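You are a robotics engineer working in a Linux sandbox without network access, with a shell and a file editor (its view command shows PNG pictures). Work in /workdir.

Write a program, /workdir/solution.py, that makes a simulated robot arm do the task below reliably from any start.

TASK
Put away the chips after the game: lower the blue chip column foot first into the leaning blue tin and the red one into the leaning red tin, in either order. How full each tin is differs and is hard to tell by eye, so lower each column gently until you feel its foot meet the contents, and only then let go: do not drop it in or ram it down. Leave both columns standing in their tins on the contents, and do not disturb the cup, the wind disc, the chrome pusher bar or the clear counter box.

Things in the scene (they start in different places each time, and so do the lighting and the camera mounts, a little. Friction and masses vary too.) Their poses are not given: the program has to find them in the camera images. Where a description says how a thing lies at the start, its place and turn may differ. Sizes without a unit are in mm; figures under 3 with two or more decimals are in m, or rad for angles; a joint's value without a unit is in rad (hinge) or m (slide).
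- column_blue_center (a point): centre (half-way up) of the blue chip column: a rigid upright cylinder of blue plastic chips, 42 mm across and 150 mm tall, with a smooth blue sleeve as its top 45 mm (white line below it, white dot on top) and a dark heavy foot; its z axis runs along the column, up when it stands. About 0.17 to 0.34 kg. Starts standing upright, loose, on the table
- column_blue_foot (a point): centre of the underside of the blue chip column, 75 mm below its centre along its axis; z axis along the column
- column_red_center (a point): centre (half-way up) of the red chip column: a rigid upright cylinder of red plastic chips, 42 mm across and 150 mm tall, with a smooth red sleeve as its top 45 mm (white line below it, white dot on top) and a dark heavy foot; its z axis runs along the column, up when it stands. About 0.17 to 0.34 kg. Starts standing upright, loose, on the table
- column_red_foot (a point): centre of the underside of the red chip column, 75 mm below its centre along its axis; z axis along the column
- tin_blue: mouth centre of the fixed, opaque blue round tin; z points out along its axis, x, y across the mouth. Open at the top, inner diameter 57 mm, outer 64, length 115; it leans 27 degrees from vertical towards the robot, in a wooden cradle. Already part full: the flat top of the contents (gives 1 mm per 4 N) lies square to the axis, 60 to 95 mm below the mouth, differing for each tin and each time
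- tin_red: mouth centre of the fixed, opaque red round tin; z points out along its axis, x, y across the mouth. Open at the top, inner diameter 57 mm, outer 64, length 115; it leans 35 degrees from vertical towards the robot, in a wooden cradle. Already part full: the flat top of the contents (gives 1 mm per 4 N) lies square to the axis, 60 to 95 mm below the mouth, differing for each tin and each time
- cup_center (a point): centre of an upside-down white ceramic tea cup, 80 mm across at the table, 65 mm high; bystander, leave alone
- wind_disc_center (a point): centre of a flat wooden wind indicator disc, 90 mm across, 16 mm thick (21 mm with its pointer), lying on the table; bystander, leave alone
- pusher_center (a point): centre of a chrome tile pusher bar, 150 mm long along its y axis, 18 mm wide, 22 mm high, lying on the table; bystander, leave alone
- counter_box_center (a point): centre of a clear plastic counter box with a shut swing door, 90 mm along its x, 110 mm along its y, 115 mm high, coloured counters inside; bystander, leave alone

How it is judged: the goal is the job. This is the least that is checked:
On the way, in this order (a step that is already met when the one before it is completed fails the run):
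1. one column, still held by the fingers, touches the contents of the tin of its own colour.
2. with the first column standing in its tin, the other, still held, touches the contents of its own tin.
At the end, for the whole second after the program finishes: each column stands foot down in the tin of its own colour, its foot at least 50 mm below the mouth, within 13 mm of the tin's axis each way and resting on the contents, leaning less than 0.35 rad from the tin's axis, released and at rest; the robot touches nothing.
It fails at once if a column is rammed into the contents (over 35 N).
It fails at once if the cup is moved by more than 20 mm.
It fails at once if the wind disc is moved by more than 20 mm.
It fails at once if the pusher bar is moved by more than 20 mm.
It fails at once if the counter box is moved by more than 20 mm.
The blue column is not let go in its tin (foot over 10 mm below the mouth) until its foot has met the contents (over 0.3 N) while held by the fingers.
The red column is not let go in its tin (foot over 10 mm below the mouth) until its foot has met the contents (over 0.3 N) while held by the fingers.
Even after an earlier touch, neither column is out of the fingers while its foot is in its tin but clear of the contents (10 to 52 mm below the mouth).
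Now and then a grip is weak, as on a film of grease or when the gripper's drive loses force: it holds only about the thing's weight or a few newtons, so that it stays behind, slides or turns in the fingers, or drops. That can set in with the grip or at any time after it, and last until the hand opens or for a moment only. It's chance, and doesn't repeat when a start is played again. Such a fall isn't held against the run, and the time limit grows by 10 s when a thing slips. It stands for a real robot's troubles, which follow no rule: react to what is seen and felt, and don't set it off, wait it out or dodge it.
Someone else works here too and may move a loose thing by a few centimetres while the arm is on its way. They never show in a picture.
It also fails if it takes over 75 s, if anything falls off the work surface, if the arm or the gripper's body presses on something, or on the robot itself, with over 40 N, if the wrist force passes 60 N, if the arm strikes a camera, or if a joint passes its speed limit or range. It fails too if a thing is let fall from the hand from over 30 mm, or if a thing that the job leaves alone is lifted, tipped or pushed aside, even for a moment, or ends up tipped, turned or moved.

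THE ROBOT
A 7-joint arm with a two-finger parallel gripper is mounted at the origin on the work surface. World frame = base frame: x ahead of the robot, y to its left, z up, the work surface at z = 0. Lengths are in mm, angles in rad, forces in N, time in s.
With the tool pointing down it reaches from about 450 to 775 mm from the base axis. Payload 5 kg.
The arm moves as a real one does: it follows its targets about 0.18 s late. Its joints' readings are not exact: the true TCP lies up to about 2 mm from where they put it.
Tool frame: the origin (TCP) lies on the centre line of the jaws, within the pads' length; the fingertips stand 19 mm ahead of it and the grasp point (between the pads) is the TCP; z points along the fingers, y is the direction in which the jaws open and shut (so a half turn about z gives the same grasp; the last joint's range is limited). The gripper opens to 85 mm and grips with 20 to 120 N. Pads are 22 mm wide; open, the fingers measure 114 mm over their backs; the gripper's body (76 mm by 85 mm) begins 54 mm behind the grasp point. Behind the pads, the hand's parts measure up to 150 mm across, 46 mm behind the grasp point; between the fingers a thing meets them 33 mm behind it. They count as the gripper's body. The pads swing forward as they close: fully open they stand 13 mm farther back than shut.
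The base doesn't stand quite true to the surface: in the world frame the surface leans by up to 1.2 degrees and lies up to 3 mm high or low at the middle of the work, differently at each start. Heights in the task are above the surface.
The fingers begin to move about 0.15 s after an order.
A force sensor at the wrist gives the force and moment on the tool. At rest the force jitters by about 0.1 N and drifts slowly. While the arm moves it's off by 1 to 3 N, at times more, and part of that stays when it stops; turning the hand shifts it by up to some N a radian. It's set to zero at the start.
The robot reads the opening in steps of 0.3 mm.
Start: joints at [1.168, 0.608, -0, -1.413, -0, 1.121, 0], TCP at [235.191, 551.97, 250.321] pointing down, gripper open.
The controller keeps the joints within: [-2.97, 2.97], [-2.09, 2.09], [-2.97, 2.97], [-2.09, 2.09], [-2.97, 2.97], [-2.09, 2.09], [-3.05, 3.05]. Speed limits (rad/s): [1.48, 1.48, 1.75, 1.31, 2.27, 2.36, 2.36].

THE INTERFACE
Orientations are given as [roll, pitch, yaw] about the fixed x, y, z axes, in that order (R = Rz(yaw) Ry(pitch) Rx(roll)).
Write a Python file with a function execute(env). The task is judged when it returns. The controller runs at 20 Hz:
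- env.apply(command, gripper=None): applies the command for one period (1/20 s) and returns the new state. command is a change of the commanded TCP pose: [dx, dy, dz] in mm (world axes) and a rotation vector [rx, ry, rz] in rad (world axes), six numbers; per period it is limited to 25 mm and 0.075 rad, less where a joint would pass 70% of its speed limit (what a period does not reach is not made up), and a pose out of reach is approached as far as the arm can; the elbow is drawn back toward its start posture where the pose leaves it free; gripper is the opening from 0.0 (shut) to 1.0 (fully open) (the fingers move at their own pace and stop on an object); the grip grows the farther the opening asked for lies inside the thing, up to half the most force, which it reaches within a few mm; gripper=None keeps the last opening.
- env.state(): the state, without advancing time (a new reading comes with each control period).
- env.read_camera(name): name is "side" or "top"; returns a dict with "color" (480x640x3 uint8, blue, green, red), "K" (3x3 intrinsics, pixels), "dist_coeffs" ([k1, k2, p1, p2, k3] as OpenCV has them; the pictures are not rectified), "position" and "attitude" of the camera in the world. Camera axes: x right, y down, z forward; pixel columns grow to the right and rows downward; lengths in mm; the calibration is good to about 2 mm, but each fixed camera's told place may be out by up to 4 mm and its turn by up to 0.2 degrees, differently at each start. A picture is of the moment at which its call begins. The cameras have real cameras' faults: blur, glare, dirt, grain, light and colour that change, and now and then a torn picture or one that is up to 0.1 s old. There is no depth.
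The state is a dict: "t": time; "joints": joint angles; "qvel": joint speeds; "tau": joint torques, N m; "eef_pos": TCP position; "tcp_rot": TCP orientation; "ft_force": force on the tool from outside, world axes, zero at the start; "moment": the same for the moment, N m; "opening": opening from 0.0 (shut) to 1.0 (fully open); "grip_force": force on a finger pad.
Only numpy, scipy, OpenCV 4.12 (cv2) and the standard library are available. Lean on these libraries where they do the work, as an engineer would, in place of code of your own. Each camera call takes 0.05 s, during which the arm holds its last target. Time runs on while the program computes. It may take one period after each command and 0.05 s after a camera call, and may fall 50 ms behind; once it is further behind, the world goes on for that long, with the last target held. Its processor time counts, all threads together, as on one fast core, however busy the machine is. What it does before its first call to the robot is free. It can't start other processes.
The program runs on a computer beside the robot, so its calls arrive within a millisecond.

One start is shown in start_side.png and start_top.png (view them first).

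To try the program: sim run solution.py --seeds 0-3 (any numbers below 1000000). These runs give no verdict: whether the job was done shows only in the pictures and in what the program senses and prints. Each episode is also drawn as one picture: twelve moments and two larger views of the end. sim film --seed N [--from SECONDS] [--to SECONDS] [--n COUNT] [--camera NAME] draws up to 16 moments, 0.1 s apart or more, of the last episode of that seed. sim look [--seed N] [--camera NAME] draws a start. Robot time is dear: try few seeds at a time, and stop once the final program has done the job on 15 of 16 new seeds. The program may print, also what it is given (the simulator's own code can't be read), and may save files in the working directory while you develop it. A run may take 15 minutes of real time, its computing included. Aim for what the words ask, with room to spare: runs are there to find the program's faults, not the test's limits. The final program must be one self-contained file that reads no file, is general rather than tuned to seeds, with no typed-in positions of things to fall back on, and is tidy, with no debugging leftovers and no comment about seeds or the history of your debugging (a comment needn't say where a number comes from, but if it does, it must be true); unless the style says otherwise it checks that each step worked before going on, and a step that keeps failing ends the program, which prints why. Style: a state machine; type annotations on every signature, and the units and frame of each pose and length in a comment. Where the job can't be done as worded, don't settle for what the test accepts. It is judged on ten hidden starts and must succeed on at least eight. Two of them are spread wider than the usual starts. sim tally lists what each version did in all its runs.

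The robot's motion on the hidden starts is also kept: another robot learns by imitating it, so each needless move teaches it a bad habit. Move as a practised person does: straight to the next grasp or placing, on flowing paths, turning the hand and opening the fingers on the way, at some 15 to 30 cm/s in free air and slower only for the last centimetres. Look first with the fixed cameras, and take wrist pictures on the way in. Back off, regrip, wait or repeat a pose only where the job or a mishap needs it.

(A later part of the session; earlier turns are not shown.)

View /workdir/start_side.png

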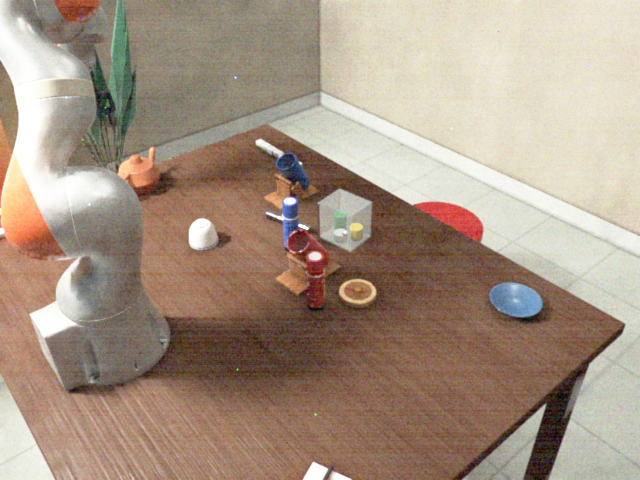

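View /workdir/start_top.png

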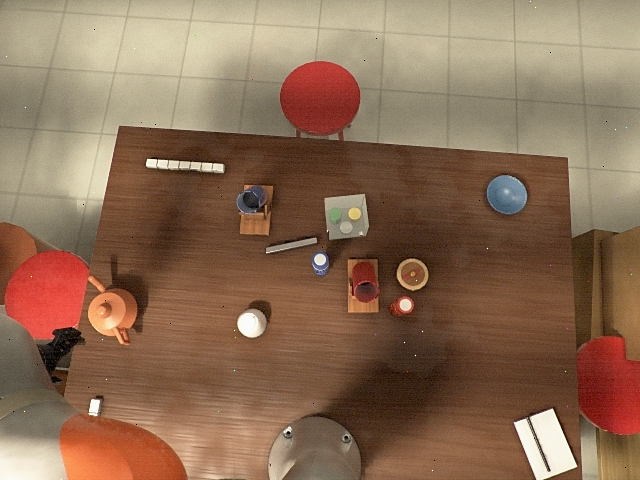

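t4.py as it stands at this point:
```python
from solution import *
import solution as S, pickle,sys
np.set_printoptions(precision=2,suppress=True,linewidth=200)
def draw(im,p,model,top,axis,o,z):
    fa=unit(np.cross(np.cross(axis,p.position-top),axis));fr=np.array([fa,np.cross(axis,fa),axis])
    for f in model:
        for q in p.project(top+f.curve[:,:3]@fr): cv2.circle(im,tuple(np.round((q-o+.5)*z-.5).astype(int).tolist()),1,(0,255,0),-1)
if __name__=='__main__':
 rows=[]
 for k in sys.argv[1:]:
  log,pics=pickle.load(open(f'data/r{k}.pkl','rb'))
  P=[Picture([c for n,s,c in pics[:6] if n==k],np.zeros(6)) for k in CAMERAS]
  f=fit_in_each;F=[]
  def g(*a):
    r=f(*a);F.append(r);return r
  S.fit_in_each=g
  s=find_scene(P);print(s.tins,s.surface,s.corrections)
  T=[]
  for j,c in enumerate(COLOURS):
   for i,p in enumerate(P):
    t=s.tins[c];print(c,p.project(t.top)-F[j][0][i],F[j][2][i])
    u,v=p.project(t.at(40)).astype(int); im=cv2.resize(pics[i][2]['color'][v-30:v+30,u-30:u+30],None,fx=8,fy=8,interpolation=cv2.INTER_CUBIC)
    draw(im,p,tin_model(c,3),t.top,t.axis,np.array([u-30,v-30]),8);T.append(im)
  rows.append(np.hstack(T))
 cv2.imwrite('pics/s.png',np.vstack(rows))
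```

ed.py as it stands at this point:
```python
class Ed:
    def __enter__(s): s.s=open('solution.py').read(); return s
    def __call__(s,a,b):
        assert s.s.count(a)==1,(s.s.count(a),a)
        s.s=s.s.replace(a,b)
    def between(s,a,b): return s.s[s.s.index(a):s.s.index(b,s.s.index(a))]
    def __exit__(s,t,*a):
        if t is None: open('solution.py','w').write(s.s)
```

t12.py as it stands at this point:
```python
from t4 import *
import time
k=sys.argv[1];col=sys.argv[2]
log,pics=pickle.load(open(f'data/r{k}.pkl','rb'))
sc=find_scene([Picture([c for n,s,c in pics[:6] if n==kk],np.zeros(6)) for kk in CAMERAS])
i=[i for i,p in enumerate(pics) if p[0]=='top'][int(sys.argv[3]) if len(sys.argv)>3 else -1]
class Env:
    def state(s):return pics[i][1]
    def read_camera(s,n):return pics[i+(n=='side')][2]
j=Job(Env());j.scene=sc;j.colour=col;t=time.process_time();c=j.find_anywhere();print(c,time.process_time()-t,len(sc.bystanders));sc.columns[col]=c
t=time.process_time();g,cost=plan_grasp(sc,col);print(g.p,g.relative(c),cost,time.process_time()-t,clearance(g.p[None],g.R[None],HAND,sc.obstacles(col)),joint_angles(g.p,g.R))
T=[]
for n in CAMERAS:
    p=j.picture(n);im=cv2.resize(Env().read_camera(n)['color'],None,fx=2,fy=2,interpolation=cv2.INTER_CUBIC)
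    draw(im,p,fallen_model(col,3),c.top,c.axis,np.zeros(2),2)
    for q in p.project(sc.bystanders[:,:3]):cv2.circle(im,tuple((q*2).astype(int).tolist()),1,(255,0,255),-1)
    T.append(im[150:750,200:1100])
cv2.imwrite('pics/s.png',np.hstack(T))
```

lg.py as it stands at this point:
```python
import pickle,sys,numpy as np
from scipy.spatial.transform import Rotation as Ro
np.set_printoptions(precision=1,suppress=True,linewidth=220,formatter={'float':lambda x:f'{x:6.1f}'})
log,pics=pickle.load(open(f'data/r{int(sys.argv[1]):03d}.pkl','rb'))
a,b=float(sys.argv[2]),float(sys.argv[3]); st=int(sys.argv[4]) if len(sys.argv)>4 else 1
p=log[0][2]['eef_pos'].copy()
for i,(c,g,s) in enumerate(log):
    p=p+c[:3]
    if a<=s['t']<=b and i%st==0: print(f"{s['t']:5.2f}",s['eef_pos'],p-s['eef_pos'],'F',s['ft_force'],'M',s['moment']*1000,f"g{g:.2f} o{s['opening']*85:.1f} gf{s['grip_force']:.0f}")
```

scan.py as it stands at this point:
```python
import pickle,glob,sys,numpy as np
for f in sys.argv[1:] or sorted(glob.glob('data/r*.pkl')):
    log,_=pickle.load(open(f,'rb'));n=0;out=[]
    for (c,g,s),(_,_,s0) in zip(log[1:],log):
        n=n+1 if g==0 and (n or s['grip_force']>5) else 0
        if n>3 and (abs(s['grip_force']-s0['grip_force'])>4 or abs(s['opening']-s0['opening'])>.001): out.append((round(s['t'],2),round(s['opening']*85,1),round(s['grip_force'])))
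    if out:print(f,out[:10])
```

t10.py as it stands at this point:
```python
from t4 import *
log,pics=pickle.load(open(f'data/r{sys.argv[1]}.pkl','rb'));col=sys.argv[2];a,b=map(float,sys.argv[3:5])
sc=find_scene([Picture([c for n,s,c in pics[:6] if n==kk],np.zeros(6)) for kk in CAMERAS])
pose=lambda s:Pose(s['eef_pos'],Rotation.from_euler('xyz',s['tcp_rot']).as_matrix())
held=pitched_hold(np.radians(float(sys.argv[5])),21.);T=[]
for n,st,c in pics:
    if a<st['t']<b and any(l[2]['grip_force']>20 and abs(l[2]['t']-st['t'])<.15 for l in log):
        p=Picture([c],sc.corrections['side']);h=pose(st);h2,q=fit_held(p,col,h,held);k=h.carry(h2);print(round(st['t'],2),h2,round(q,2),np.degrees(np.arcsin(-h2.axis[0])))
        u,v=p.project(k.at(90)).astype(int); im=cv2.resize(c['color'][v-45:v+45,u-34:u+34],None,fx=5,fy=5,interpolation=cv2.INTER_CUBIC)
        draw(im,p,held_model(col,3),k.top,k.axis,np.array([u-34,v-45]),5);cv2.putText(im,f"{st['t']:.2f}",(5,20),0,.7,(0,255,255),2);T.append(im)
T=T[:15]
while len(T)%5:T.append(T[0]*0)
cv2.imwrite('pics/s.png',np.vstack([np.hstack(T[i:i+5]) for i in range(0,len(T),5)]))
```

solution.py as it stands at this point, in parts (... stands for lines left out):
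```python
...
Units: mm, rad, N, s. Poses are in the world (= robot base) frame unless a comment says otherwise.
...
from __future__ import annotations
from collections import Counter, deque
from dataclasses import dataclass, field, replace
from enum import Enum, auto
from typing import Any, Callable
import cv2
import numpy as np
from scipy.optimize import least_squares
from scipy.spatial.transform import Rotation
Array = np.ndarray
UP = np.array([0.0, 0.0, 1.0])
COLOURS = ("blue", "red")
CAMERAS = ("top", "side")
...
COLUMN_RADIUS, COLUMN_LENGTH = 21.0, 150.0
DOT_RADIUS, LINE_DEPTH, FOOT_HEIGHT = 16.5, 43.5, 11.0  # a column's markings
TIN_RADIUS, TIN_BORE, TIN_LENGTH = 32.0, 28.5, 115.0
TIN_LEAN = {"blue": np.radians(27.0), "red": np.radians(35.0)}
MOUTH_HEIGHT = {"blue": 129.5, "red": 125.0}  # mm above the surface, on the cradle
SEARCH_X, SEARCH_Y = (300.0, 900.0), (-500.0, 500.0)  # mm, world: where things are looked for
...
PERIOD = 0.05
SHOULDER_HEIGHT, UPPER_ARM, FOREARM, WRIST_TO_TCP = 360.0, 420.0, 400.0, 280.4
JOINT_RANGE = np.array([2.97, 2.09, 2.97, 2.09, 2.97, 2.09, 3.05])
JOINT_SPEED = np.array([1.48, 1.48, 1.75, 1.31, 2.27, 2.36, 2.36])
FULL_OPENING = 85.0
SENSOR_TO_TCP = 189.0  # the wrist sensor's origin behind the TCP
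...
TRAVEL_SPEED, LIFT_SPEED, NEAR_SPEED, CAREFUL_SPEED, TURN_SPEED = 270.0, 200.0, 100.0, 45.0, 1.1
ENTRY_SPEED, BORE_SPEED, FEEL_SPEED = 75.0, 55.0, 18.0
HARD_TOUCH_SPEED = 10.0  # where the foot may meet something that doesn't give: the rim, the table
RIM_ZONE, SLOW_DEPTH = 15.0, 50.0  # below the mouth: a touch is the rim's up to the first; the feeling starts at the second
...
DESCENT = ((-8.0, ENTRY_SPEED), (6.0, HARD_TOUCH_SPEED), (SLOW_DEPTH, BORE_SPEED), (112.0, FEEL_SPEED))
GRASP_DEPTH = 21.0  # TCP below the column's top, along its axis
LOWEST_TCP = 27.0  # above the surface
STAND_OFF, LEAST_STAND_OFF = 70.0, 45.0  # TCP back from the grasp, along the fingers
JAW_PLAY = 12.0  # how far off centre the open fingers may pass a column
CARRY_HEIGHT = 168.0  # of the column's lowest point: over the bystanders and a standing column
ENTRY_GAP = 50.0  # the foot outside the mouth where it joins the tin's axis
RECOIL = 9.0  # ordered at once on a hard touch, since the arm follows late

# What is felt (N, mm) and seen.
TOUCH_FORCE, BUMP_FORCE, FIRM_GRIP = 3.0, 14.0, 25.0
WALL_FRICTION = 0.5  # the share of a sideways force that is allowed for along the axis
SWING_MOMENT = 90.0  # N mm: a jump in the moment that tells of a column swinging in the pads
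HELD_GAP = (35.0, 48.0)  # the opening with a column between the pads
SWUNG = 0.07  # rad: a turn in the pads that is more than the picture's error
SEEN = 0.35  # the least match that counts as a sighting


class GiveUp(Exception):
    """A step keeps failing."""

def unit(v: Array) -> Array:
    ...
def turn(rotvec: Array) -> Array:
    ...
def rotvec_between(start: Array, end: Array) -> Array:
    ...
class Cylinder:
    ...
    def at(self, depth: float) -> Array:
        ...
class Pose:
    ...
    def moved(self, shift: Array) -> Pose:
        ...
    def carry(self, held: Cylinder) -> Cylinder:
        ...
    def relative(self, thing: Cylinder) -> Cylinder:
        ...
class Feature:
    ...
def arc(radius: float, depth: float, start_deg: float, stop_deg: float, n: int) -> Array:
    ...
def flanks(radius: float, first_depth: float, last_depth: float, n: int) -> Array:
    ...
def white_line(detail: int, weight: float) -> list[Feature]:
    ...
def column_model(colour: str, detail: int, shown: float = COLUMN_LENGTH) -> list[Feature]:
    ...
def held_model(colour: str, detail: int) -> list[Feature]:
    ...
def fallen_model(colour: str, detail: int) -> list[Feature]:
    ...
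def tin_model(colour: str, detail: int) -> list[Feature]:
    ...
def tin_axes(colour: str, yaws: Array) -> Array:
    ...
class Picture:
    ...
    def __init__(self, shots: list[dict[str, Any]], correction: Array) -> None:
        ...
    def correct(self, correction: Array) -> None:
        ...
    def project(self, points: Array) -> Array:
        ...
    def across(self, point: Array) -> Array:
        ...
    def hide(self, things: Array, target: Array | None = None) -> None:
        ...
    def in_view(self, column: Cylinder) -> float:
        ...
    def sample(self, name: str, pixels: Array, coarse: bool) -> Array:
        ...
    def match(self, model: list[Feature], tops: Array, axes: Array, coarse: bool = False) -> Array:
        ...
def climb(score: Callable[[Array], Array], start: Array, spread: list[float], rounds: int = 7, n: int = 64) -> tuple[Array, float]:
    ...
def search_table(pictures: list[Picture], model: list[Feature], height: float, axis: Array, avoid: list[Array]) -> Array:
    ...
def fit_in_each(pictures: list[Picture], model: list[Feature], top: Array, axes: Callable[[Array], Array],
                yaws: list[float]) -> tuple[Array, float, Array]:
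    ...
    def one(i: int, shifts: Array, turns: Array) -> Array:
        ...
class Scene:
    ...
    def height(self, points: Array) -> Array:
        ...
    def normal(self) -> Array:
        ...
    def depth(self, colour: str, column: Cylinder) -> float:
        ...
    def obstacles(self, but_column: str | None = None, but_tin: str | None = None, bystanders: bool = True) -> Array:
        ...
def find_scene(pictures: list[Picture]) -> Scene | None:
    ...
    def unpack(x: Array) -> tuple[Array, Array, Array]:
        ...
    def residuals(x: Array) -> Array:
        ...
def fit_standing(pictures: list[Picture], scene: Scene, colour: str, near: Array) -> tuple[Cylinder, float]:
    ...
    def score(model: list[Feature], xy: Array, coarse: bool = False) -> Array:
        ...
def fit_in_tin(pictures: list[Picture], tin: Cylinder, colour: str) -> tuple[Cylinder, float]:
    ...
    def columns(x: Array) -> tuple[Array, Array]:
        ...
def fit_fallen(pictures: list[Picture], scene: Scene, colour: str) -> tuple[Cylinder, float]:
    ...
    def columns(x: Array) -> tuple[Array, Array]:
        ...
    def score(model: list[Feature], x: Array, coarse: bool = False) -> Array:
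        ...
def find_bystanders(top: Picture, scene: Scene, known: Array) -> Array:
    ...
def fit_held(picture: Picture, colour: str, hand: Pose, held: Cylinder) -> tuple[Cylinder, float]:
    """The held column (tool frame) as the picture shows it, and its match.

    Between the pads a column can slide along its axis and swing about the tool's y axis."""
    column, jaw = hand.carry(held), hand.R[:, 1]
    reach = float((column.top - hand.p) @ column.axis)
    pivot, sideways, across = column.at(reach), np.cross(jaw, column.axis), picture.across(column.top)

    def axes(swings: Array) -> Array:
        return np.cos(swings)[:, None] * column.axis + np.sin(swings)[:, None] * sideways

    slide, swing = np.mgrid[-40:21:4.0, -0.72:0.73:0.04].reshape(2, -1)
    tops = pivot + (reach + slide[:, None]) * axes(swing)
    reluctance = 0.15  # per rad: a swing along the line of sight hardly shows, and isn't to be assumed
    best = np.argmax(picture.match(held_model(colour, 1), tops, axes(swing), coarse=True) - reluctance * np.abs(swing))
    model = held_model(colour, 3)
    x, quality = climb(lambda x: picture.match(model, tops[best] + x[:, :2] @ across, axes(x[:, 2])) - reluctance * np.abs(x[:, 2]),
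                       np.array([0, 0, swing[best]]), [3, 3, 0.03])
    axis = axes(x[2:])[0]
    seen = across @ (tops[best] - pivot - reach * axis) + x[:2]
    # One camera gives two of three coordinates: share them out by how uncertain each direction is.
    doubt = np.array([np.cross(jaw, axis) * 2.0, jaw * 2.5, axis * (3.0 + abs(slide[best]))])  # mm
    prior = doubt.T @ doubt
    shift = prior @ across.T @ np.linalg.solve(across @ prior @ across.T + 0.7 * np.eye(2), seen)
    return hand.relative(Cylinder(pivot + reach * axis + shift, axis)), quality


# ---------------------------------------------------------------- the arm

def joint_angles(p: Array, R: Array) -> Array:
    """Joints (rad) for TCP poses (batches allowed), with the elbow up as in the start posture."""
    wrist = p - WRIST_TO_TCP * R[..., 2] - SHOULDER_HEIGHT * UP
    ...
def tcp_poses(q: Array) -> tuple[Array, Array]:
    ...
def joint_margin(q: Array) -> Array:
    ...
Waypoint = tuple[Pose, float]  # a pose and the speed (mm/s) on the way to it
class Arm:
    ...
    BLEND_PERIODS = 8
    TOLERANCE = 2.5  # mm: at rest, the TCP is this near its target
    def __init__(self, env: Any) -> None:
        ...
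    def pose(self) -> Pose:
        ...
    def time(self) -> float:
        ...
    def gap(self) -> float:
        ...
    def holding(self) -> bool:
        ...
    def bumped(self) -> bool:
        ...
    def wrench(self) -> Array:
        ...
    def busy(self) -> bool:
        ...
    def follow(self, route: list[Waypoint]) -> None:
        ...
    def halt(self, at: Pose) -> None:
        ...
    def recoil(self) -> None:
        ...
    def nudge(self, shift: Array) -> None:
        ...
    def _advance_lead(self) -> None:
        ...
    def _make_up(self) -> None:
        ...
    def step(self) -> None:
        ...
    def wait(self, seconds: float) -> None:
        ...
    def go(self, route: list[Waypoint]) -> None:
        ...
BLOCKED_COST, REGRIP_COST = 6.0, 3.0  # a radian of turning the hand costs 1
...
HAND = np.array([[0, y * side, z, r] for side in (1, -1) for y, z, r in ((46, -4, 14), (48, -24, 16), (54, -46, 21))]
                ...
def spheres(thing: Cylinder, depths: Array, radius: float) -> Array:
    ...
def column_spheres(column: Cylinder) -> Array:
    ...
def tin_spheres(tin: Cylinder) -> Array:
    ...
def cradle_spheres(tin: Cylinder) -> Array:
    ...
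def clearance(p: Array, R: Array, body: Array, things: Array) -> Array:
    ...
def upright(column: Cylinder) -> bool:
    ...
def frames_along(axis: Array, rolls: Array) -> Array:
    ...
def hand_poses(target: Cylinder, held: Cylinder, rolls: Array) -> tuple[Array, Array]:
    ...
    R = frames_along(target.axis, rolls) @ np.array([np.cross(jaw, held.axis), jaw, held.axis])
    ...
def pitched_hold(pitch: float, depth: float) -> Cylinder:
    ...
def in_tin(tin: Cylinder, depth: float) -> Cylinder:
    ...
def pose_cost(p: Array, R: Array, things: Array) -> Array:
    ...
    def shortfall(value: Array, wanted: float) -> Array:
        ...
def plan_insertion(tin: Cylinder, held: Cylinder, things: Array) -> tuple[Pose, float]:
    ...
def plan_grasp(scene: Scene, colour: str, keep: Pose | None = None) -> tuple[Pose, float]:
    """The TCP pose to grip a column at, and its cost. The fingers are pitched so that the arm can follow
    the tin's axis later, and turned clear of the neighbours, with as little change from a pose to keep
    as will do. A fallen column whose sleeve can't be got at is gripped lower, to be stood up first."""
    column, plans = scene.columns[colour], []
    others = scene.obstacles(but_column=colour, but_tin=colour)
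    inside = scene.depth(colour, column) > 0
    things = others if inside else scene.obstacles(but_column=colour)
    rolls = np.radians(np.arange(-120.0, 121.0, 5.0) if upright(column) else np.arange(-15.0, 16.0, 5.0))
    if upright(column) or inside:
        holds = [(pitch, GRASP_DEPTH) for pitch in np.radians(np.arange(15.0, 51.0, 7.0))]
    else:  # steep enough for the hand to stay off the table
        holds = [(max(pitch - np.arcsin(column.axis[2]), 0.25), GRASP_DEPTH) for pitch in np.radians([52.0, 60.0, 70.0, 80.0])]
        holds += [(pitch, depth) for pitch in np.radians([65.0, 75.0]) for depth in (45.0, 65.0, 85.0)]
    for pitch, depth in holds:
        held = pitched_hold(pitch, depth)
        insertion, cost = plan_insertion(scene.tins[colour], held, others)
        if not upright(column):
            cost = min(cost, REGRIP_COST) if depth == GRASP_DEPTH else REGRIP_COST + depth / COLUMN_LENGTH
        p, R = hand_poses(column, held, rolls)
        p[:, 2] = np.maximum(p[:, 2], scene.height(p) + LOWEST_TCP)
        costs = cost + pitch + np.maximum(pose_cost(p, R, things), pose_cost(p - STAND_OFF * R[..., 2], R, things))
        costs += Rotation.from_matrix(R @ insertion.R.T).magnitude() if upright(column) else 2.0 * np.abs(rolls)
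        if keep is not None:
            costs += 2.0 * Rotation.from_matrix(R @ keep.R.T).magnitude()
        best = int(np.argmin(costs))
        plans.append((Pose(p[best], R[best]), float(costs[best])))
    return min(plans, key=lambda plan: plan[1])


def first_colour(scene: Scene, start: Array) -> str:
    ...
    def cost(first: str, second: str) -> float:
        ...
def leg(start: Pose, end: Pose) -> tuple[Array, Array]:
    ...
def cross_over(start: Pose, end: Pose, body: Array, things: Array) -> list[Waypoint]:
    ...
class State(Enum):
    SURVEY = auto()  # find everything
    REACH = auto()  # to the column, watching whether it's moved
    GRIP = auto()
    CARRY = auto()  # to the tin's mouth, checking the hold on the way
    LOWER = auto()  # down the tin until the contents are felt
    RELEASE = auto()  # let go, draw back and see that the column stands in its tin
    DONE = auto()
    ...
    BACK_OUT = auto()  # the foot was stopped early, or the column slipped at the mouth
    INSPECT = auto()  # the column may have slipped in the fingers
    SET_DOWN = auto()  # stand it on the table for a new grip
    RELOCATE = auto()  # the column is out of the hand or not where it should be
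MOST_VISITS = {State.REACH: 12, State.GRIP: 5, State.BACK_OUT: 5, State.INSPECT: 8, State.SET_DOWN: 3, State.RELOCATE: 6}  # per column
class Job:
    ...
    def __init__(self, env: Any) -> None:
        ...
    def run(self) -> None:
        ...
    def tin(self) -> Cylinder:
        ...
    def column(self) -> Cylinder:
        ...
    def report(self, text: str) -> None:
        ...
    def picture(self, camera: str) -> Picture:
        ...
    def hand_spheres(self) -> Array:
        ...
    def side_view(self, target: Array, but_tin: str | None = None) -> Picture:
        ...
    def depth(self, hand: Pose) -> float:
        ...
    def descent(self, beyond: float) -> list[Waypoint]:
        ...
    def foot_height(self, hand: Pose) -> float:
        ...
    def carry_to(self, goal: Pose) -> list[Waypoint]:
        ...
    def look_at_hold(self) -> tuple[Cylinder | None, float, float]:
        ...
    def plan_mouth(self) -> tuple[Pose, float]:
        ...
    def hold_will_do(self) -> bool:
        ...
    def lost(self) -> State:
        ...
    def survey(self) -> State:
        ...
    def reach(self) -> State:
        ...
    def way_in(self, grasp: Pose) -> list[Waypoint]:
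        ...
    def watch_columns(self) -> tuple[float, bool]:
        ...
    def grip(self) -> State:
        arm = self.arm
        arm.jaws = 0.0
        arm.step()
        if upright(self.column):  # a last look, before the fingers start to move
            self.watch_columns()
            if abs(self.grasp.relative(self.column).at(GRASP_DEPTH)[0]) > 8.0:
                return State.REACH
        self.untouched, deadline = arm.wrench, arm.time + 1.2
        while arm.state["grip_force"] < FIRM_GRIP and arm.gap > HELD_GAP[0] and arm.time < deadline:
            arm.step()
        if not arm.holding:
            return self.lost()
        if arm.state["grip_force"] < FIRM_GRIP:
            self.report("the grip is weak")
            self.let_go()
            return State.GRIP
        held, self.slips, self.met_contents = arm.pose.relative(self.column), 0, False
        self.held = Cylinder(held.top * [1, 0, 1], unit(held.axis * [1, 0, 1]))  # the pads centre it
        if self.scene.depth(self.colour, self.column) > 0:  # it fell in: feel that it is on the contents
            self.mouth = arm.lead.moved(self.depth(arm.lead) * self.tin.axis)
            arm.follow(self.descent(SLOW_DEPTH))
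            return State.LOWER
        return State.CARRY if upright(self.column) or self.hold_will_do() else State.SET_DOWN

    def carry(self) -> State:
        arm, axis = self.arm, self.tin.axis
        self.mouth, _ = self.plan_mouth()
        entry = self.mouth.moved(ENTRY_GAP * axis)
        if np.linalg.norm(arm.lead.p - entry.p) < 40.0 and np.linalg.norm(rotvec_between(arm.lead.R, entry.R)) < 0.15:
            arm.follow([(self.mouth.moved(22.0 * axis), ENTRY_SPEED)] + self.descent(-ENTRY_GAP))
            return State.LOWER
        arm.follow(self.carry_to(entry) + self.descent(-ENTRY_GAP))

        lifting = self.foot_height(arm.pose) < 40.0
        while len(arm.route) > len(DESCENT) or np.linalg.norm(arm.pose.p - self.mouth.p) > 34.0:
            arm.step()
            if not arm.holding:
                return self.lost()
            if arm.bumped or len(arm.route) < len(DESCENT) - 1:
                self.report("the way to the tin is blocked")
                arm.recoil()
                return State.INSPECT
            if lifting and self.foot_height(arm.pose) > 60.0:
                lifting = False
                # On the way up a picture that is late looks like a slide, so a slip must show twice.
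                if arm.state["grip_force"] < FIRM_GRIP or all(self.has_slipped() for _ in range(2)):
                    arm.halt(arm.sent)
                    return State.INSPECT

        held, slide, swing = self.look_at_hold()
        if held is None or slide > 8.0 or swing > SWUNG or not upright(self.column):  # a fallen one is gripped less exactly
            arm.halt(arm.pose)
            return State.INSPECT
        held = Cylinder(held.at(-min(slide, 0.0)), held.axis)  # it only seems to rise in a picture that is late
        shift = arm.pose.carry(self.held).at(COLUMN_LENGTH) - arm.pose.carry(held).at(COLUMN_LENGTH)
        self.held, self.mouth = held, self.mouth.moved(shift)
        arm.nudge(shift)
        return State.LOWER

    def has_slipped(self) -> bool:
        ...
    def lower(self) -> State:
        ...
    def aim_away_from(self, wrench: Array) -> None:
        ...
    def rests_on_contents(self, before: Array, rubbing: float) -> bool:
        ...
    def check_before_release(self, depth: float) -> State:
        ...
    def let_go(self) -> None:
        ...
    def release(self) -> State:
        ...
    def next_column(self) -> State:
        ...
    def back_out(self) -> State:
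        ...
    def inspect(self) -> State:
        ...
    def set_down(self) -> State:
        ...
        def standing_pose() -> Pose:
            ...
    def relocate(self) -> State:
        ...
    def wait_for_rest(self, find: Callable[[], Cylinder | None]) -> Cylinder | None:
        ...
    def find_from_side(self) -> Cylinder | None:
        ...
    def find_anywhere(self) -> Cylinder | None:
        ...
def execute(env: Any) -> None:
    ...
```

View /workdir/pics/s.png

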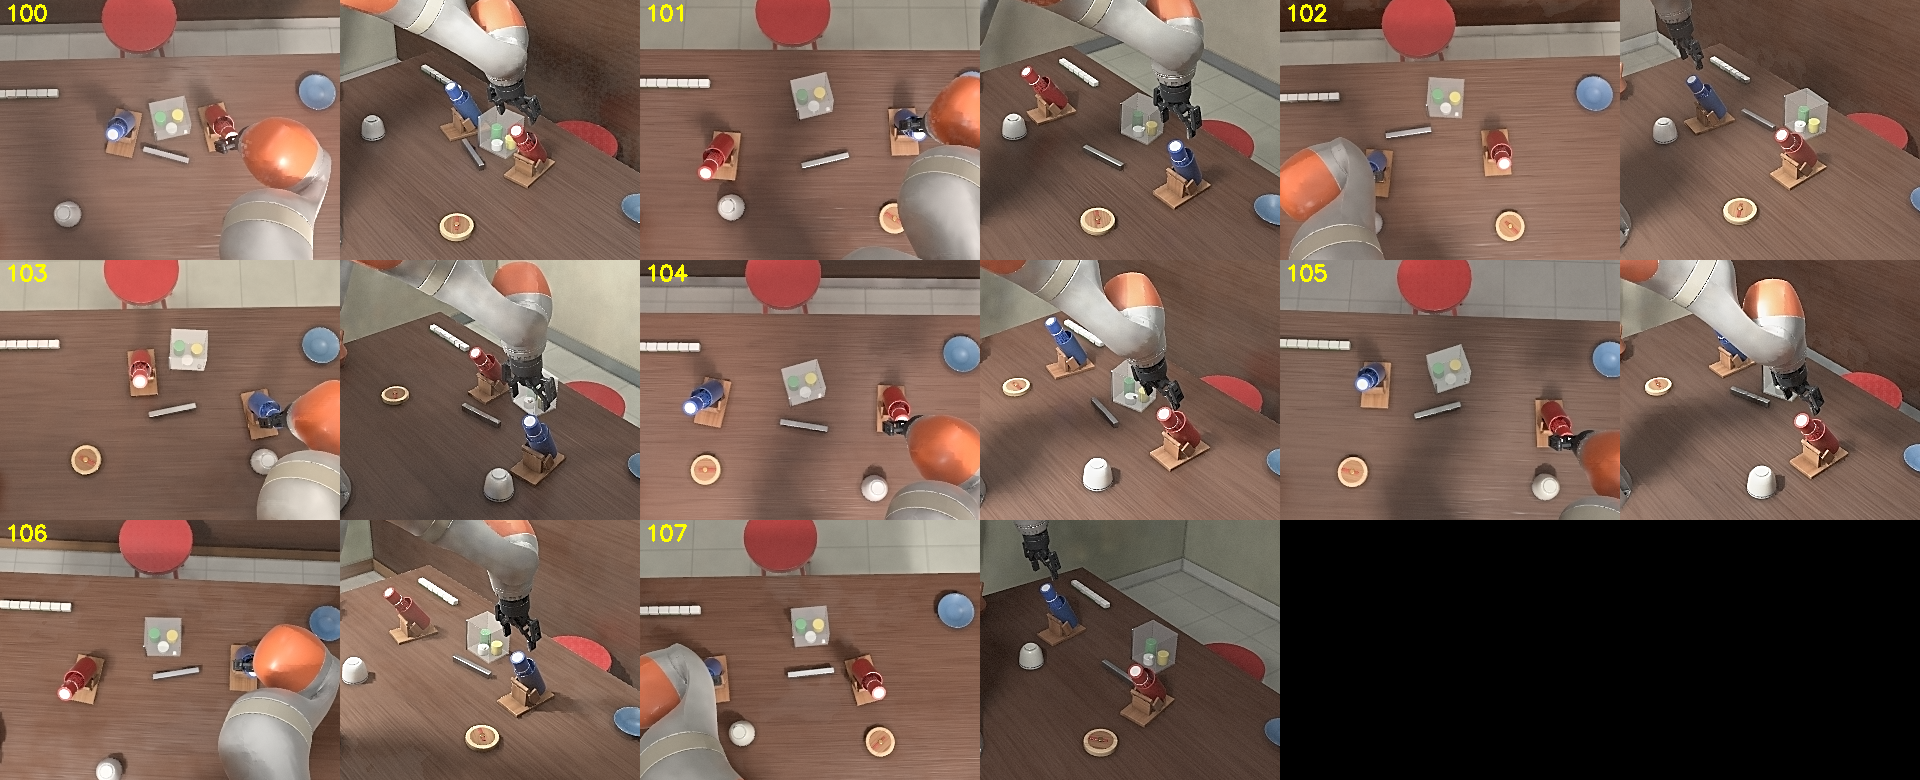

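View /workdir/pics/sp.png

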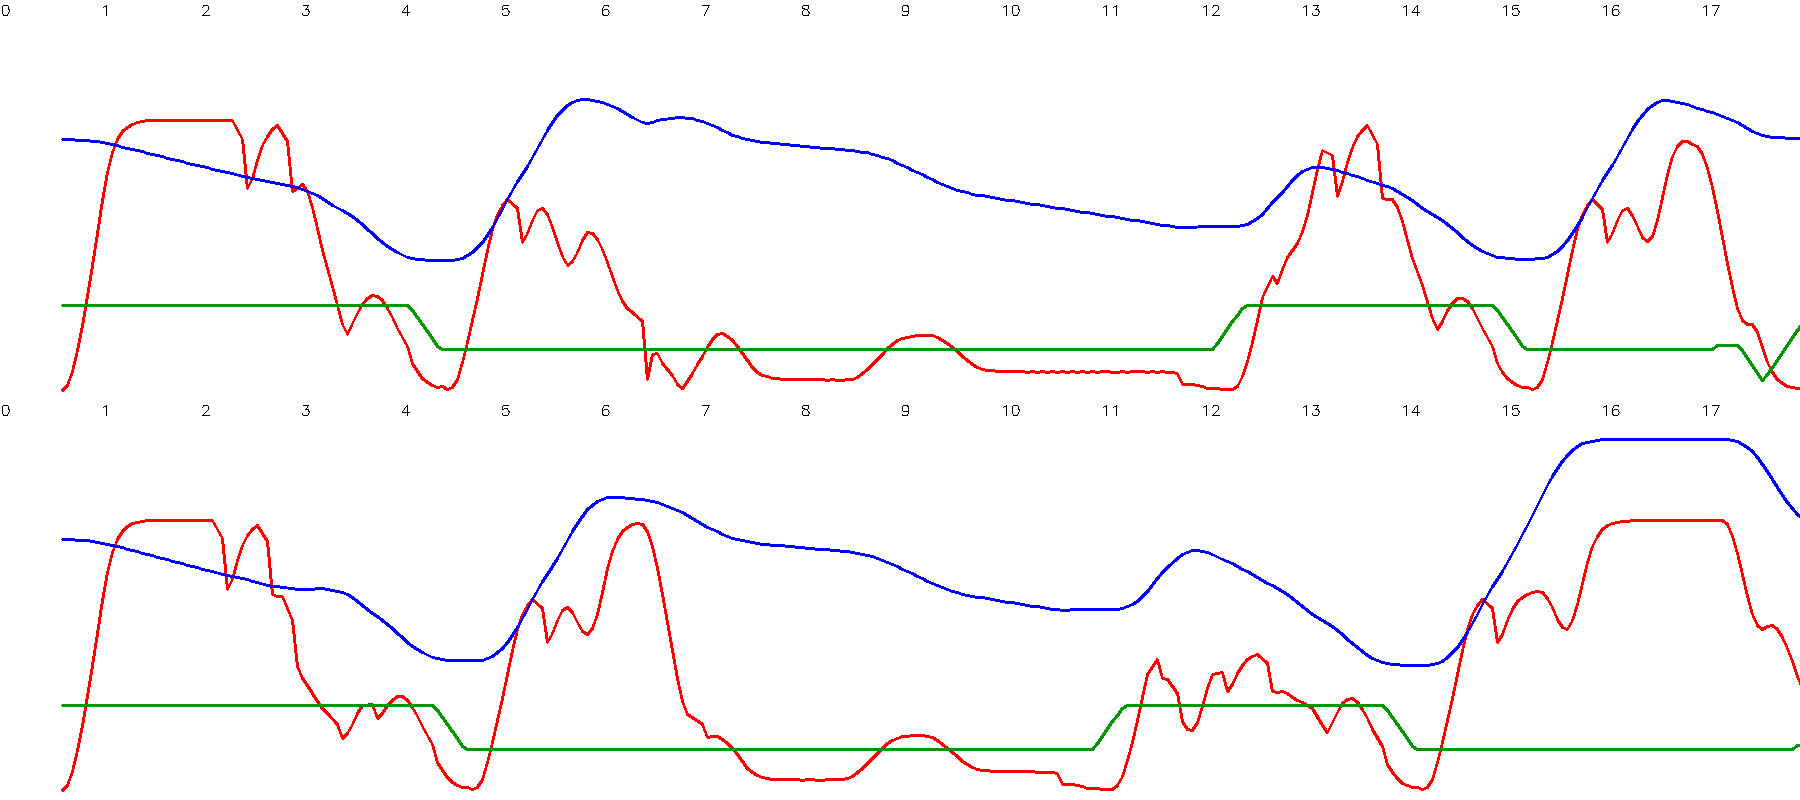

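```bash
cd /workdir; cat > t15.py <<'E'
from t4 import *
import glob
pose=lambda s:Pose(s['eef_pos'],Rotation.from_euler('xyz',s['tcp_rot']).as_matrix())
T=[];A=[]
for f in sorted(glob.glob('data/r*.pkl')):
    log,pics=pickle.load(open(f,'rb'));S_=[l[2] for l in log]
    sc=find_scene([Picture([c for n,s,c in pics[:6] if n==kk],np.zeros(6)) for kk in CAMERAS])
    for i in [i for i in range(3,len(S_)-20) if S_[i]['grip_force']>40>=S_[i-1]['grip_force'] and S_[i-4]['opening']>.6]:
        h=pose(S_[i]);col=min(COLOURS,key=lambda c:np.linalg.norm(sc.columns[c].top-h.p))
        if abs(h.p[2]-129)>9:continue
        ax=h.R.T@sc.normal();ax=unit(ax*[1,0,1]);held=Cylinder(21*ax,ax)
        for n,st,c in pics:
            hh=pose(st)
            if S_[i]['t']<st['t']<S_[i]['t']+5 and st['grip_force']>40 and np.linalg.norm(hh.carry(held).at(150)-sc.tins[col].top)<45:
                p=Picture([c],sc.corrections['side']);h2,q=fit_held(p,col,hh,held);sw=np.degrees(np.cross(held.axis,h2.axis)[1]);sl=21-h2.top@h2.axis;A.append((sw,sl,q))
                if abs(sw)>2.5 or q<.48 or sl>5:
                    print(f,col,round(st['t'],2),round(sw,1),round(sl,1),round(q,2));k=hh.carry(h2)
                    u,v=p.project(k.at(90)).astype(int); im=cv2.resize(c['color'][v-45:v+45,u-34:u+34],None,fx=5,fy=5,interpolation=cv2.INTER_CUBIC)
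                    draw(im,p,held_model(col,3),k.top,k.axis,np.array([u-34,v-45]),5);cv2.putText(im,f[6:-4],(5,20),0,.7,(0,255,255),2);T.append(im)
                break
print(len(A),np.percentile(A,[5,50,95],0))
while len(T)%5:T.append(T[0]*0)
cv2.imwrite('pics/s.png',np.vstack([np.hstack(T[i:i+5]) for i in range(0,len(T),5)]))
E
python3 t15.py;python3 t10.py 668953 blue 5 8 15; python3 t15.py >/dev/null
```

View /workdir/pics/s.png

```text
data/r303270.pkl red 6.79 -0.0 -2.7 0.45
data/r350731.pkl red 20.01 0.3 6.4 0.69
data/r44750.pkl blue 7.08 -9.9 3.0 0.66
data/r44750.pkl blue 17.98 -3.8 1.3 0.64
data/r519525.pkl red 6.86 -1.8 0.6 0.48
data/r65889.pkl red 6.8 -0.1 -2.6 0.44
data/r668953.pkl blue 6.33 -0.1 36.4 0.59
data/r775754.pkl red 7.81 -4.3 -1.5 0.62
56 [[-2.77 -3.96  0.48]
 [-0.08 -0.6   0.67]
 [ 0.63  3.33  0.82]]
5.08 Cylinder(top=array([ -4.34,   0.46, -20.39]), axis=array([-0.22,  0.  , -0.97])) 0.74 12.973874967577533
6.33 Cylinder(top=array([ 3.07, -0.31, 15.  ]), axis=array([-0.26,  0.  , -0.97])) 0.59 14.933187684896517
6.62 Cylinder(top=array([ -5.04,   0.14, -21.11]), axis=array([-0.25, -0.  , -0.97])) 0.68 14.580184894334899
```

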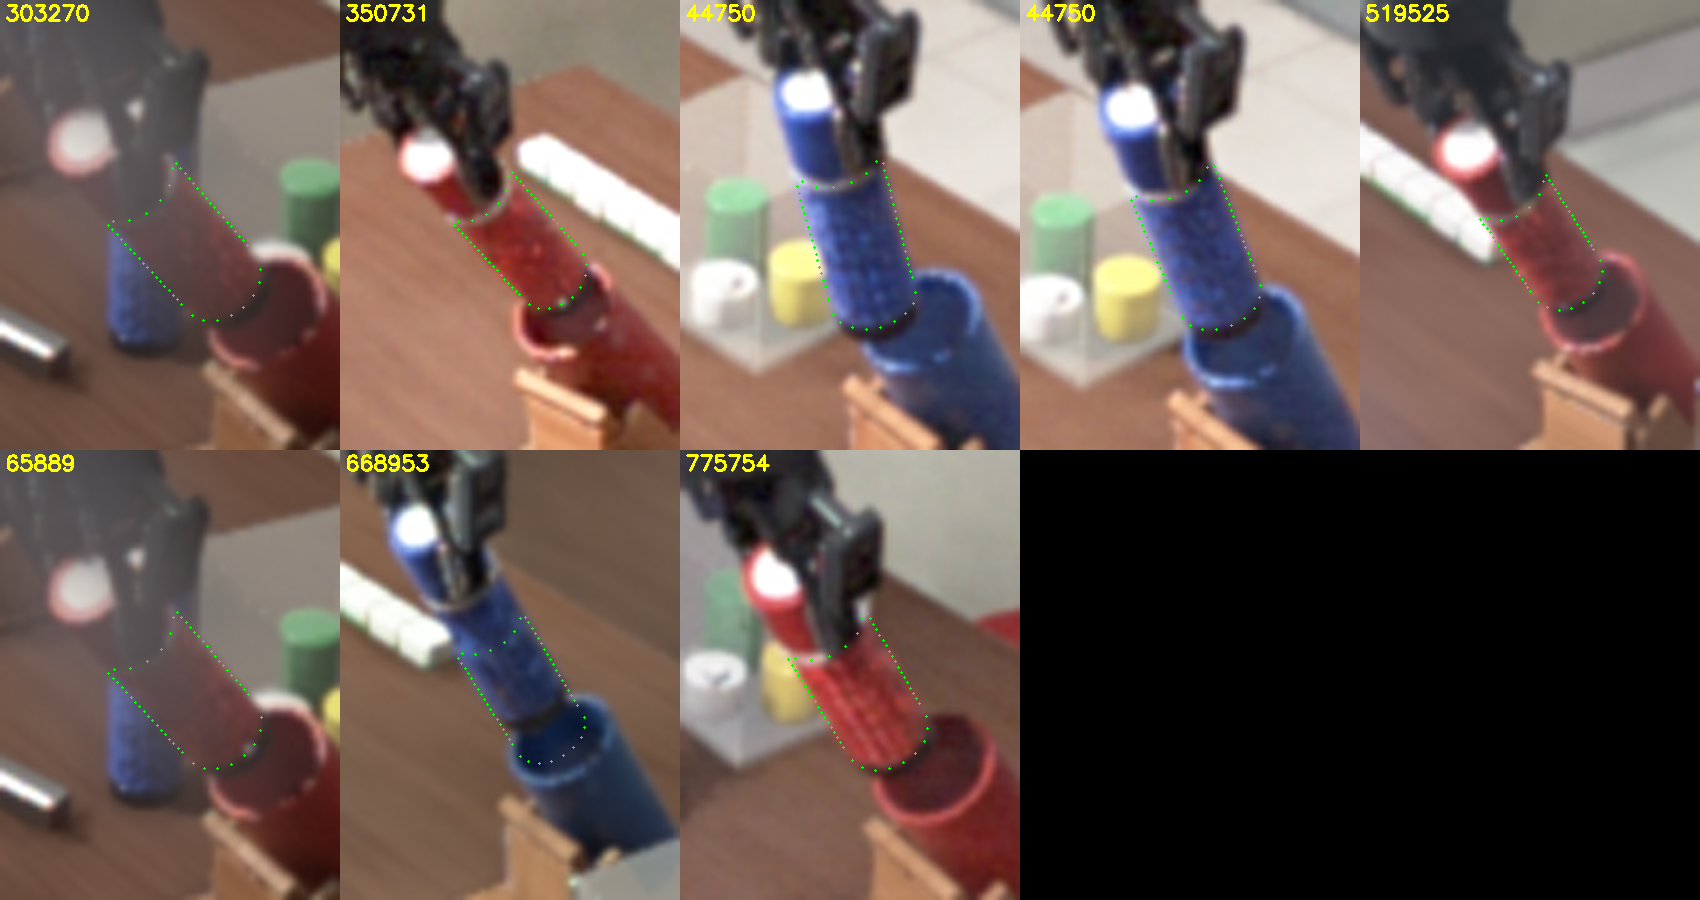

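```bash
cd /workdir; python3 - <<'E'
from ed import Ed
with Ed() as r:
    r(r.between('    slide, swing = np.mgrid','    # One camera gives'),'''    model = held_model(colour, 3)
    reluctance = 0.15  # per rad: a swing along the line of sight hardly shows, and isn't to be assumed

    def refine(slide: float, swing: float) -> tuple[float, float, Array, Array]:
        """Match, slide (mm), axis, and the top's offset across the line of sight (mm) from where the swing alone puts it."""
        top = pivot + (reach - slide) * axes(np.array([swing]))[0]
        x, match = climb(lambda x: picture.match(model, top + x[:, :2] @ across, axes(x[:, 2])) - reluctance * np.abs(x[:, 2]),
                         np.array([0.0, 0.0, swing]), [3, 3, 0.03])
        fitted = axes(x[2:])[0]
        return match, slide, fitted, across @ (top - pivot - reach * fitted) + x[:2]

    slides, swings = np.mgrid[-20:41:4.0, -0.72:0.73:0.04].reshape(2, -1)
    coarse = picture.match(held_model(colour, 1), pivot + (reach - slides[:, None]) * axes(swings), axes(swings), coarse=True)
    best = np.argmax(coarse - reluctance * np.abs(swings))
    # The tin's mouth can pass for the column's foot, so "no slip" is always given a close look too.
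    quality, slid, axis, seen = max(refine(0.0, 0.0), refine(slides[best], swings[best]), key=lambda fit: fit[0])
''')
    r('abs(slide[best])','abs(slid)')
    r('''gripped less exactly
''','''gripped less exactly
            self.report("stopping to look at the hold")
''')
E
python3 t15.py
(sed 's/np.radians(\[52.0, 60.0, 70.0, 80.0\])/[]/' solution.py; echo "MODES=['carry',None]"; cat inj_drop.txt wrap.txt) > dev.py; sim run dev.py --seeds 20,21
(cat solution.py; echo "MODES=['tin','tin']"; cat inj_drop.txt wrap.txt) > dev.py; sim run dev.py --seeds 22 | grep -v drawn
```

```text
data/r303270.pkl red 6.79 -0.0 -1.5 0.45
data/r350731.pkl red 20.01 0.3 6.4 0.69
data/r44750.pkl blue 7.08 -9.9 3.0 0.66
data/r44750.pkl blue 17.98 -3.8 1.3 0.64
data/r519525.pkl red 6.86 -1.8 0.6 0.48
data/r65889.pkl red 6.8 -0.1 -1.5 0.44
data/r775754.pkl red 7.81 -4.3 -1.5 0.62
56 [[-2.77 -3.96  0.48]
 [-0.08 -0.57  0.67]
 [ 0.58  2.81  0.82]]
seed 20: ran (12.17 s, 0.47 s of it while the program computed)
  peaks (forces smoothed over 0.04 s; joint_speed as a share of its limit): {'wrist_N': 9.56, 'joint_speed': 0.35}; upsets: ['column_blue was moved 26 mm at 2.6 s']
  printed:
    log 705223
      3.0 s  [blue] the blue column has moved by 25 mm
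    inject carry 6.12
      6.6 s  [blue] the column is out of the fingers
     10.7 s  [blue] found the column fallen
    Stopped: there is no way to grip the blue column where it is.
seed 21: ran (30.1 s, 0.3 s of it while the program computed)
  peaks (forces smoothed over 0.04 s; joint_speed as a share of its limit): {'wrist_N': 9.1, 'joint_speed': 0.54}
  printed:
    log 742567
    inject carry 5.4
      5.9 s  [blue] the column is out of the fingers
      7.8 s  [blue] found the column standing
     16.4 s  [blue] the foot met the contents after 70 mm
     17.1 s  [blue] the column stands in its tin
     27.4 s  [red] the foot met the contents after 89 mm
     28.1 s  [red] the column stands in its tin
seed 20 drawn, picture: /workdir/pics/film_66_20.png
seed 21 drawn, picture: /workdir/pics/film_66_21.png
2 run
seed 22: ran (23.14 s, 0.34 s of it while the program computed)
  peaks (forces smoothed over 0.04 s; joint_speed as a share of its limit): {'wrist_N': 9.82, 'joint_speed': 0.6}
  printed:
    log 534731
    inject tin 8.89
     10.4 s  [red] the foot met the contents after 44 mm
     11.1 s  [red] the column stands in its tin
     16.3 s  [blue] stopping to look at the hold
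     16.6 s  [blue] the column has slid by 2 mm and swung by 4 degrees
    inject tin 18.94
     20.4 s  [blue] the foot met the contents after 44 mm
     21.2 s  [blue] the column stands in its tin
1 run
```

```bash
cd /workdir; python3 t12.py 705223 blue; python3 scan.py data/r534731.pkl data/r775754.pkl; python3 lg.py 534731 14.2 16.4 2
```

View /workdir/pics/s.png

```text
Cylinder(top=array([653.51,  -7.66,  20.97]), axis=array([ 0.92,  0.4 , -0.02])) 0.24874145000000003 834
[575.59 -41.61  26.95] Cylinder(top=array([-83.34,   0.39, -17.69]), axis=array([-0.97,  0.  , -0.26])) 12.004373936979839 0.04023080400000012 [-1.53] [ 0.02  1.02  0.   -1.35 -0.22  1.01  2.9 ]
data/r534731.pkl [(9.54, 37.8, 60), (15.89, 40.4, 61), (19.59, 35.9, 60)]
data/r775754.pkl [(16.46, 41.0, 37), (16.51, 41.2, 29), (18.11, 40.7, 61)]
14.29 [ 597.4  -58.1  137.3] [   0.1   -0.0   18.2] F [  -0.9    0.4   -4.6] M [  42.7 -407.6   12.2] g0.00 o40.7 gf61
14.39 [ 597.4  -58.1  147.7] [   0.1   -0.0   26.6] F [  -0.3    0.0   -3.4] M [  60.1 -406.6   18.6] g0.00 o40.7 gf61
14.49 [ 597.5  -58.1  162.7] [  -0.0   -0.0   31.6] F [   0.8    1.2   -2.3] M [  57.6 -413.0    3.7] g0.00 o40.7 gf61
14.59 [ 597.7  -58.1  180.7] [  -0.2   -0.0   33.5] F [  -0.3    0.8   -2.6] M [  41.8 -393.0   22.8] g0.00 o40.7 gf61
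14.74 [ 597.9  -58.2  208.4] [  -0.4    0.0   25.8] F [  -0.7    0.6   -1.8] M [  29.9 -387.7   17.5] g0.00 o40.7 gf61
14.84 [ 597.7  -58.2  223.6] [  -0.2   -0.0   30.7] F [  -0.6    0.6   -3.9] M [  38.9 -395.3   11.7] g0.00 o40.7 gf61
14.94 [ 597.7  -58.2  241.1] [  -0.9   -1.3   31.5] F [  -1.8    0.4   -3.0] M [  47.1 -395.6   15.1] g0.00 o40.7 gf61
15.04 [ 597.3  -59.0  259.0] [  -3.4   -6.0   26.7] F [   0.2    1.4   -3.0] M [  96.6 -391.0    6.7] g0.00 o40.7 gf61
15.14 [ 595.5  -62.5  274.3] [  -6.8  -12.7   19.3] F [   1.0    1.9   -2.4] M [ 123.9 -398.4   -7.8] g0.00 o40.7 gf61
15.24 [ 591.8  -69.8  285.5] [ -10.9  -20.6   10.9] F [   0.9    1.5   -1.0] M [ 132.6 -367.9    1.5] g0.00 o40.7 gf61
15.34 [ 585.9  -81.8  291.8] [ -14.8  -28.1    3.7] F [  -0.1    2.6   -1.3] M [ 132.8 -314.9   -1.3] g0.00 o40.7 gf61
15.44 [ 577.8  -98.0  294.2] [ -17.5  -32.9    0.5] F [  -0.6    0.4   -1.0] M [  75.0 -240.2   -1.2] g0.00 o40.7 gf61
15.54 [ 568.2 -117.1  294.5] [ -19.4  -36.2   -0.8] F [  -0.3    0.8   -1.4] M [  70.8 -155.0    2.2] g0.00 o40.7 gf61
15.64 [ 557.5 -138.2  293.9] [ -20.7  -38.5   -1.3] F [  -1.2    0.8   -1.8] M [  46.5  -32.6   27.7] g0.00 o40.7 gf61
15.74 [ 546.1 -160.6  293.0] [ -20.9  -39.0   -1.6] F [   0.6    0.3   -1.3] M [  -0.9   47.9   -7.0] g0.00 o40.7 gf61
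15.84 [ 534.6 -183.1  291.8] [ -17.4  -33.9   -3.0] F [  -1.0   -0.2   -2.0] M [ -53.8  174.9    3.3] g0.00 o40.7 gf61
15.94 [ 524.9 -202.7  289.9] [ -11.7  -25.6   -5.1] F [  -1.3   -1.2   -1.2] M [-121.5  341.8   -9.2] g0.00 o40.4 gf61
16.04 [ 518.2 -217.5  286.8] [  -5.1  -15.9   -7.4] F [  -1.7    0.3   -2.0] M [-139.4  422.2    4.5] g0.00 o40.4 gf61
16.14 [ 515.1 -226.8  282.4] [   1.1   -6.8   -9.6] F [  -2.8   -0.9   -1.7] M [-120.0  439.0  -13.0] g0.00 o40.4 gf61
16.24 [ 515.5 -231.1  276.9] [   4.1   -2.2  -10.8] F [  -0.3   -1.6   -2.0] M [ -77.0  411.5  -10.9] g0.00 o40.4 gf61
16.39 [ 518.7 -232.7  268.1] [  -2.3    0.7    5.8] F [   0.9   -0.0   -4.6] M [ -49.3  356.8   10.9] g0.00 o40.4 gf61
```

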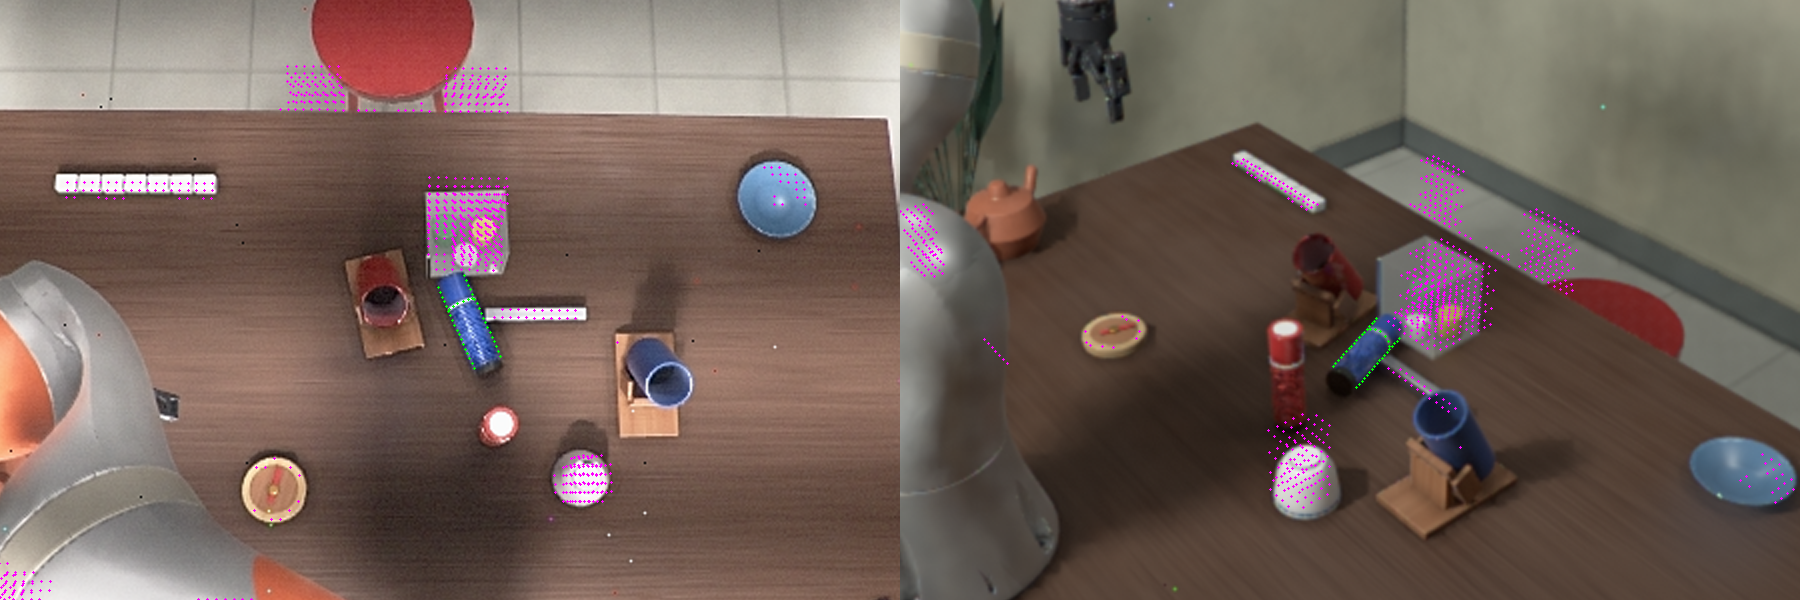

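```bash
cd /workdir; python3 - <<'E'
from ed import Ed
with Ed() as r:
    r('(45.0, 65.0, 85.0)','(45.0, 65.0, 85.0, 105.0)')
    r(r.between('        shift = arm.pose.carry(self.held)','        return State.LOWER\n\n    def has_slipped'),'''        aim = self.mouth.carry(self.held)
        R = self.mouth.R @ turn(np.cross(held.axis, self.held.axis))
        self.held, self.mouth = held, Pose(aim.top - R @ held.top, R)
        arm.follow(self.descent(-ENTRY_GAP))
''')
    r("SWUNG = 0.07  # rad: a turn in the pads that is more than the picture's error","SWUNG = 0.11  # rad: a turn in the pads too large to make up for on the way in")
E
python3 t12.py 705223 blue
(sed 's/np.radians(\[52.0, 60.0, 70.0, 80.0\])/[]/' solution.py; echo "MODES=[None,'mouth']"; cat inj_drop.txt wrap.txt) > dev.py; sim run dev.py --seeds 23,24,25
```

```text
Cylinder(top=array([653.51,  -7.66,  20.97]), axis=array([ 0.92,  0.4 , -0.02])) 0.16139739399999997 834
[557.26 -49.59  26.99] Cylinder(top=array([-102.57,    0.37,  -23.16]), axis=array([-0.97,  0.  , -0.26])) 8.132207501003869 0.03584329299999989 [5.98] [ 0.    0.99  0.   -1.42 -0.23  0.97  2.9 ]
seed 23: ran (48.08 s, 0.72 s of it while the program computed)
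  peaks (forces smoothed over 0.04 s; joint_speed as a share of its limit): {'wrist_N': 10.67, 'joint_speed': 0.64}; upsets: ['column_blue was moved 27 mm at 2.9 s']
  printed:
    log 214870
      3.0 s  [red] the blue column has moved by 27 mm
     12.5 s  [red] the foot met the contents after 82 mm
     13.2 s  [red] the column stands in its tin
    inject mouth 18.11
     18.6 s  [blue] stopping to look at the hold
     18.9 s  [blue] the column is out of the fingers
     22.3 s  [blue] found the column fallen
     26.6 s  [blue] setting the column down for a new grip
     36.0 s  [blue] found the column standing
     45.4 s  [blue] the foot met the contents after 78 mm
     46.1 s  [blue] the column stands in its tin
seed 24: ran (44.21 s, 0.41 s of it while the program computed)
  peaks (forces smoothed over 0.04 s; joint_speed as a share of its limit): {'wrist_N': 14.37, 'joint_speed': 0.54}; upsets: ['column_blue was moved 35 mm at 2.2 s']
  printed:
    log 886077
      2.5 s  [blue] the blue column has moved by 37 mm
     10.7 s  [blue] the foot met the contents after 68 mm
     11.5 s  [blue] the column stands in its tin
    inject mouth 17.76
     18.2 s  [red] stopping to look at the hold
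     18.5 s  [red] the column is out of the fingers
     21.8 s  [red] found the column fallen
     25.8 s  [red] setting the column down for a new grip
     32.3 s  [red] found the column standing
     41.5 s  [red] the foot met the contents after 72 mm
     42.3 s  [red] the column stands in its tin
seed 25: ran (46.38 s, 0.57 s of it while the program computed)
  peaks (forces smoothed over 0.04 s; joint_speed as a share of its limit): {'wrist_N': 15.14, 'joint_speed': 0.59}
  printed:
    log 276362
     11.2 s  [blue] the foot met the contents after 86 mm
     11.9 s  [blue] the column stands in its tin
    inject mouth 16.24
     16.7 s  [red] the column is out of the fingers
     21.6 s  [red] found the column fallen
     28.1 s  [red] setting the column down for a new grip
     34.5 s  [red] found the column standing
     43.7 s  [red] the foot met the contents after 70 mm
     44.4 s  [red] the column stands in its tin
seed 23 drawn, picture: /workdir/pics/film_70_23.png
seed 24 drawn, picture: /workdir/pics/film_70_24.png
seed 25 drawn, picture: /workdir/pics/film_70_25.png
3 run
```

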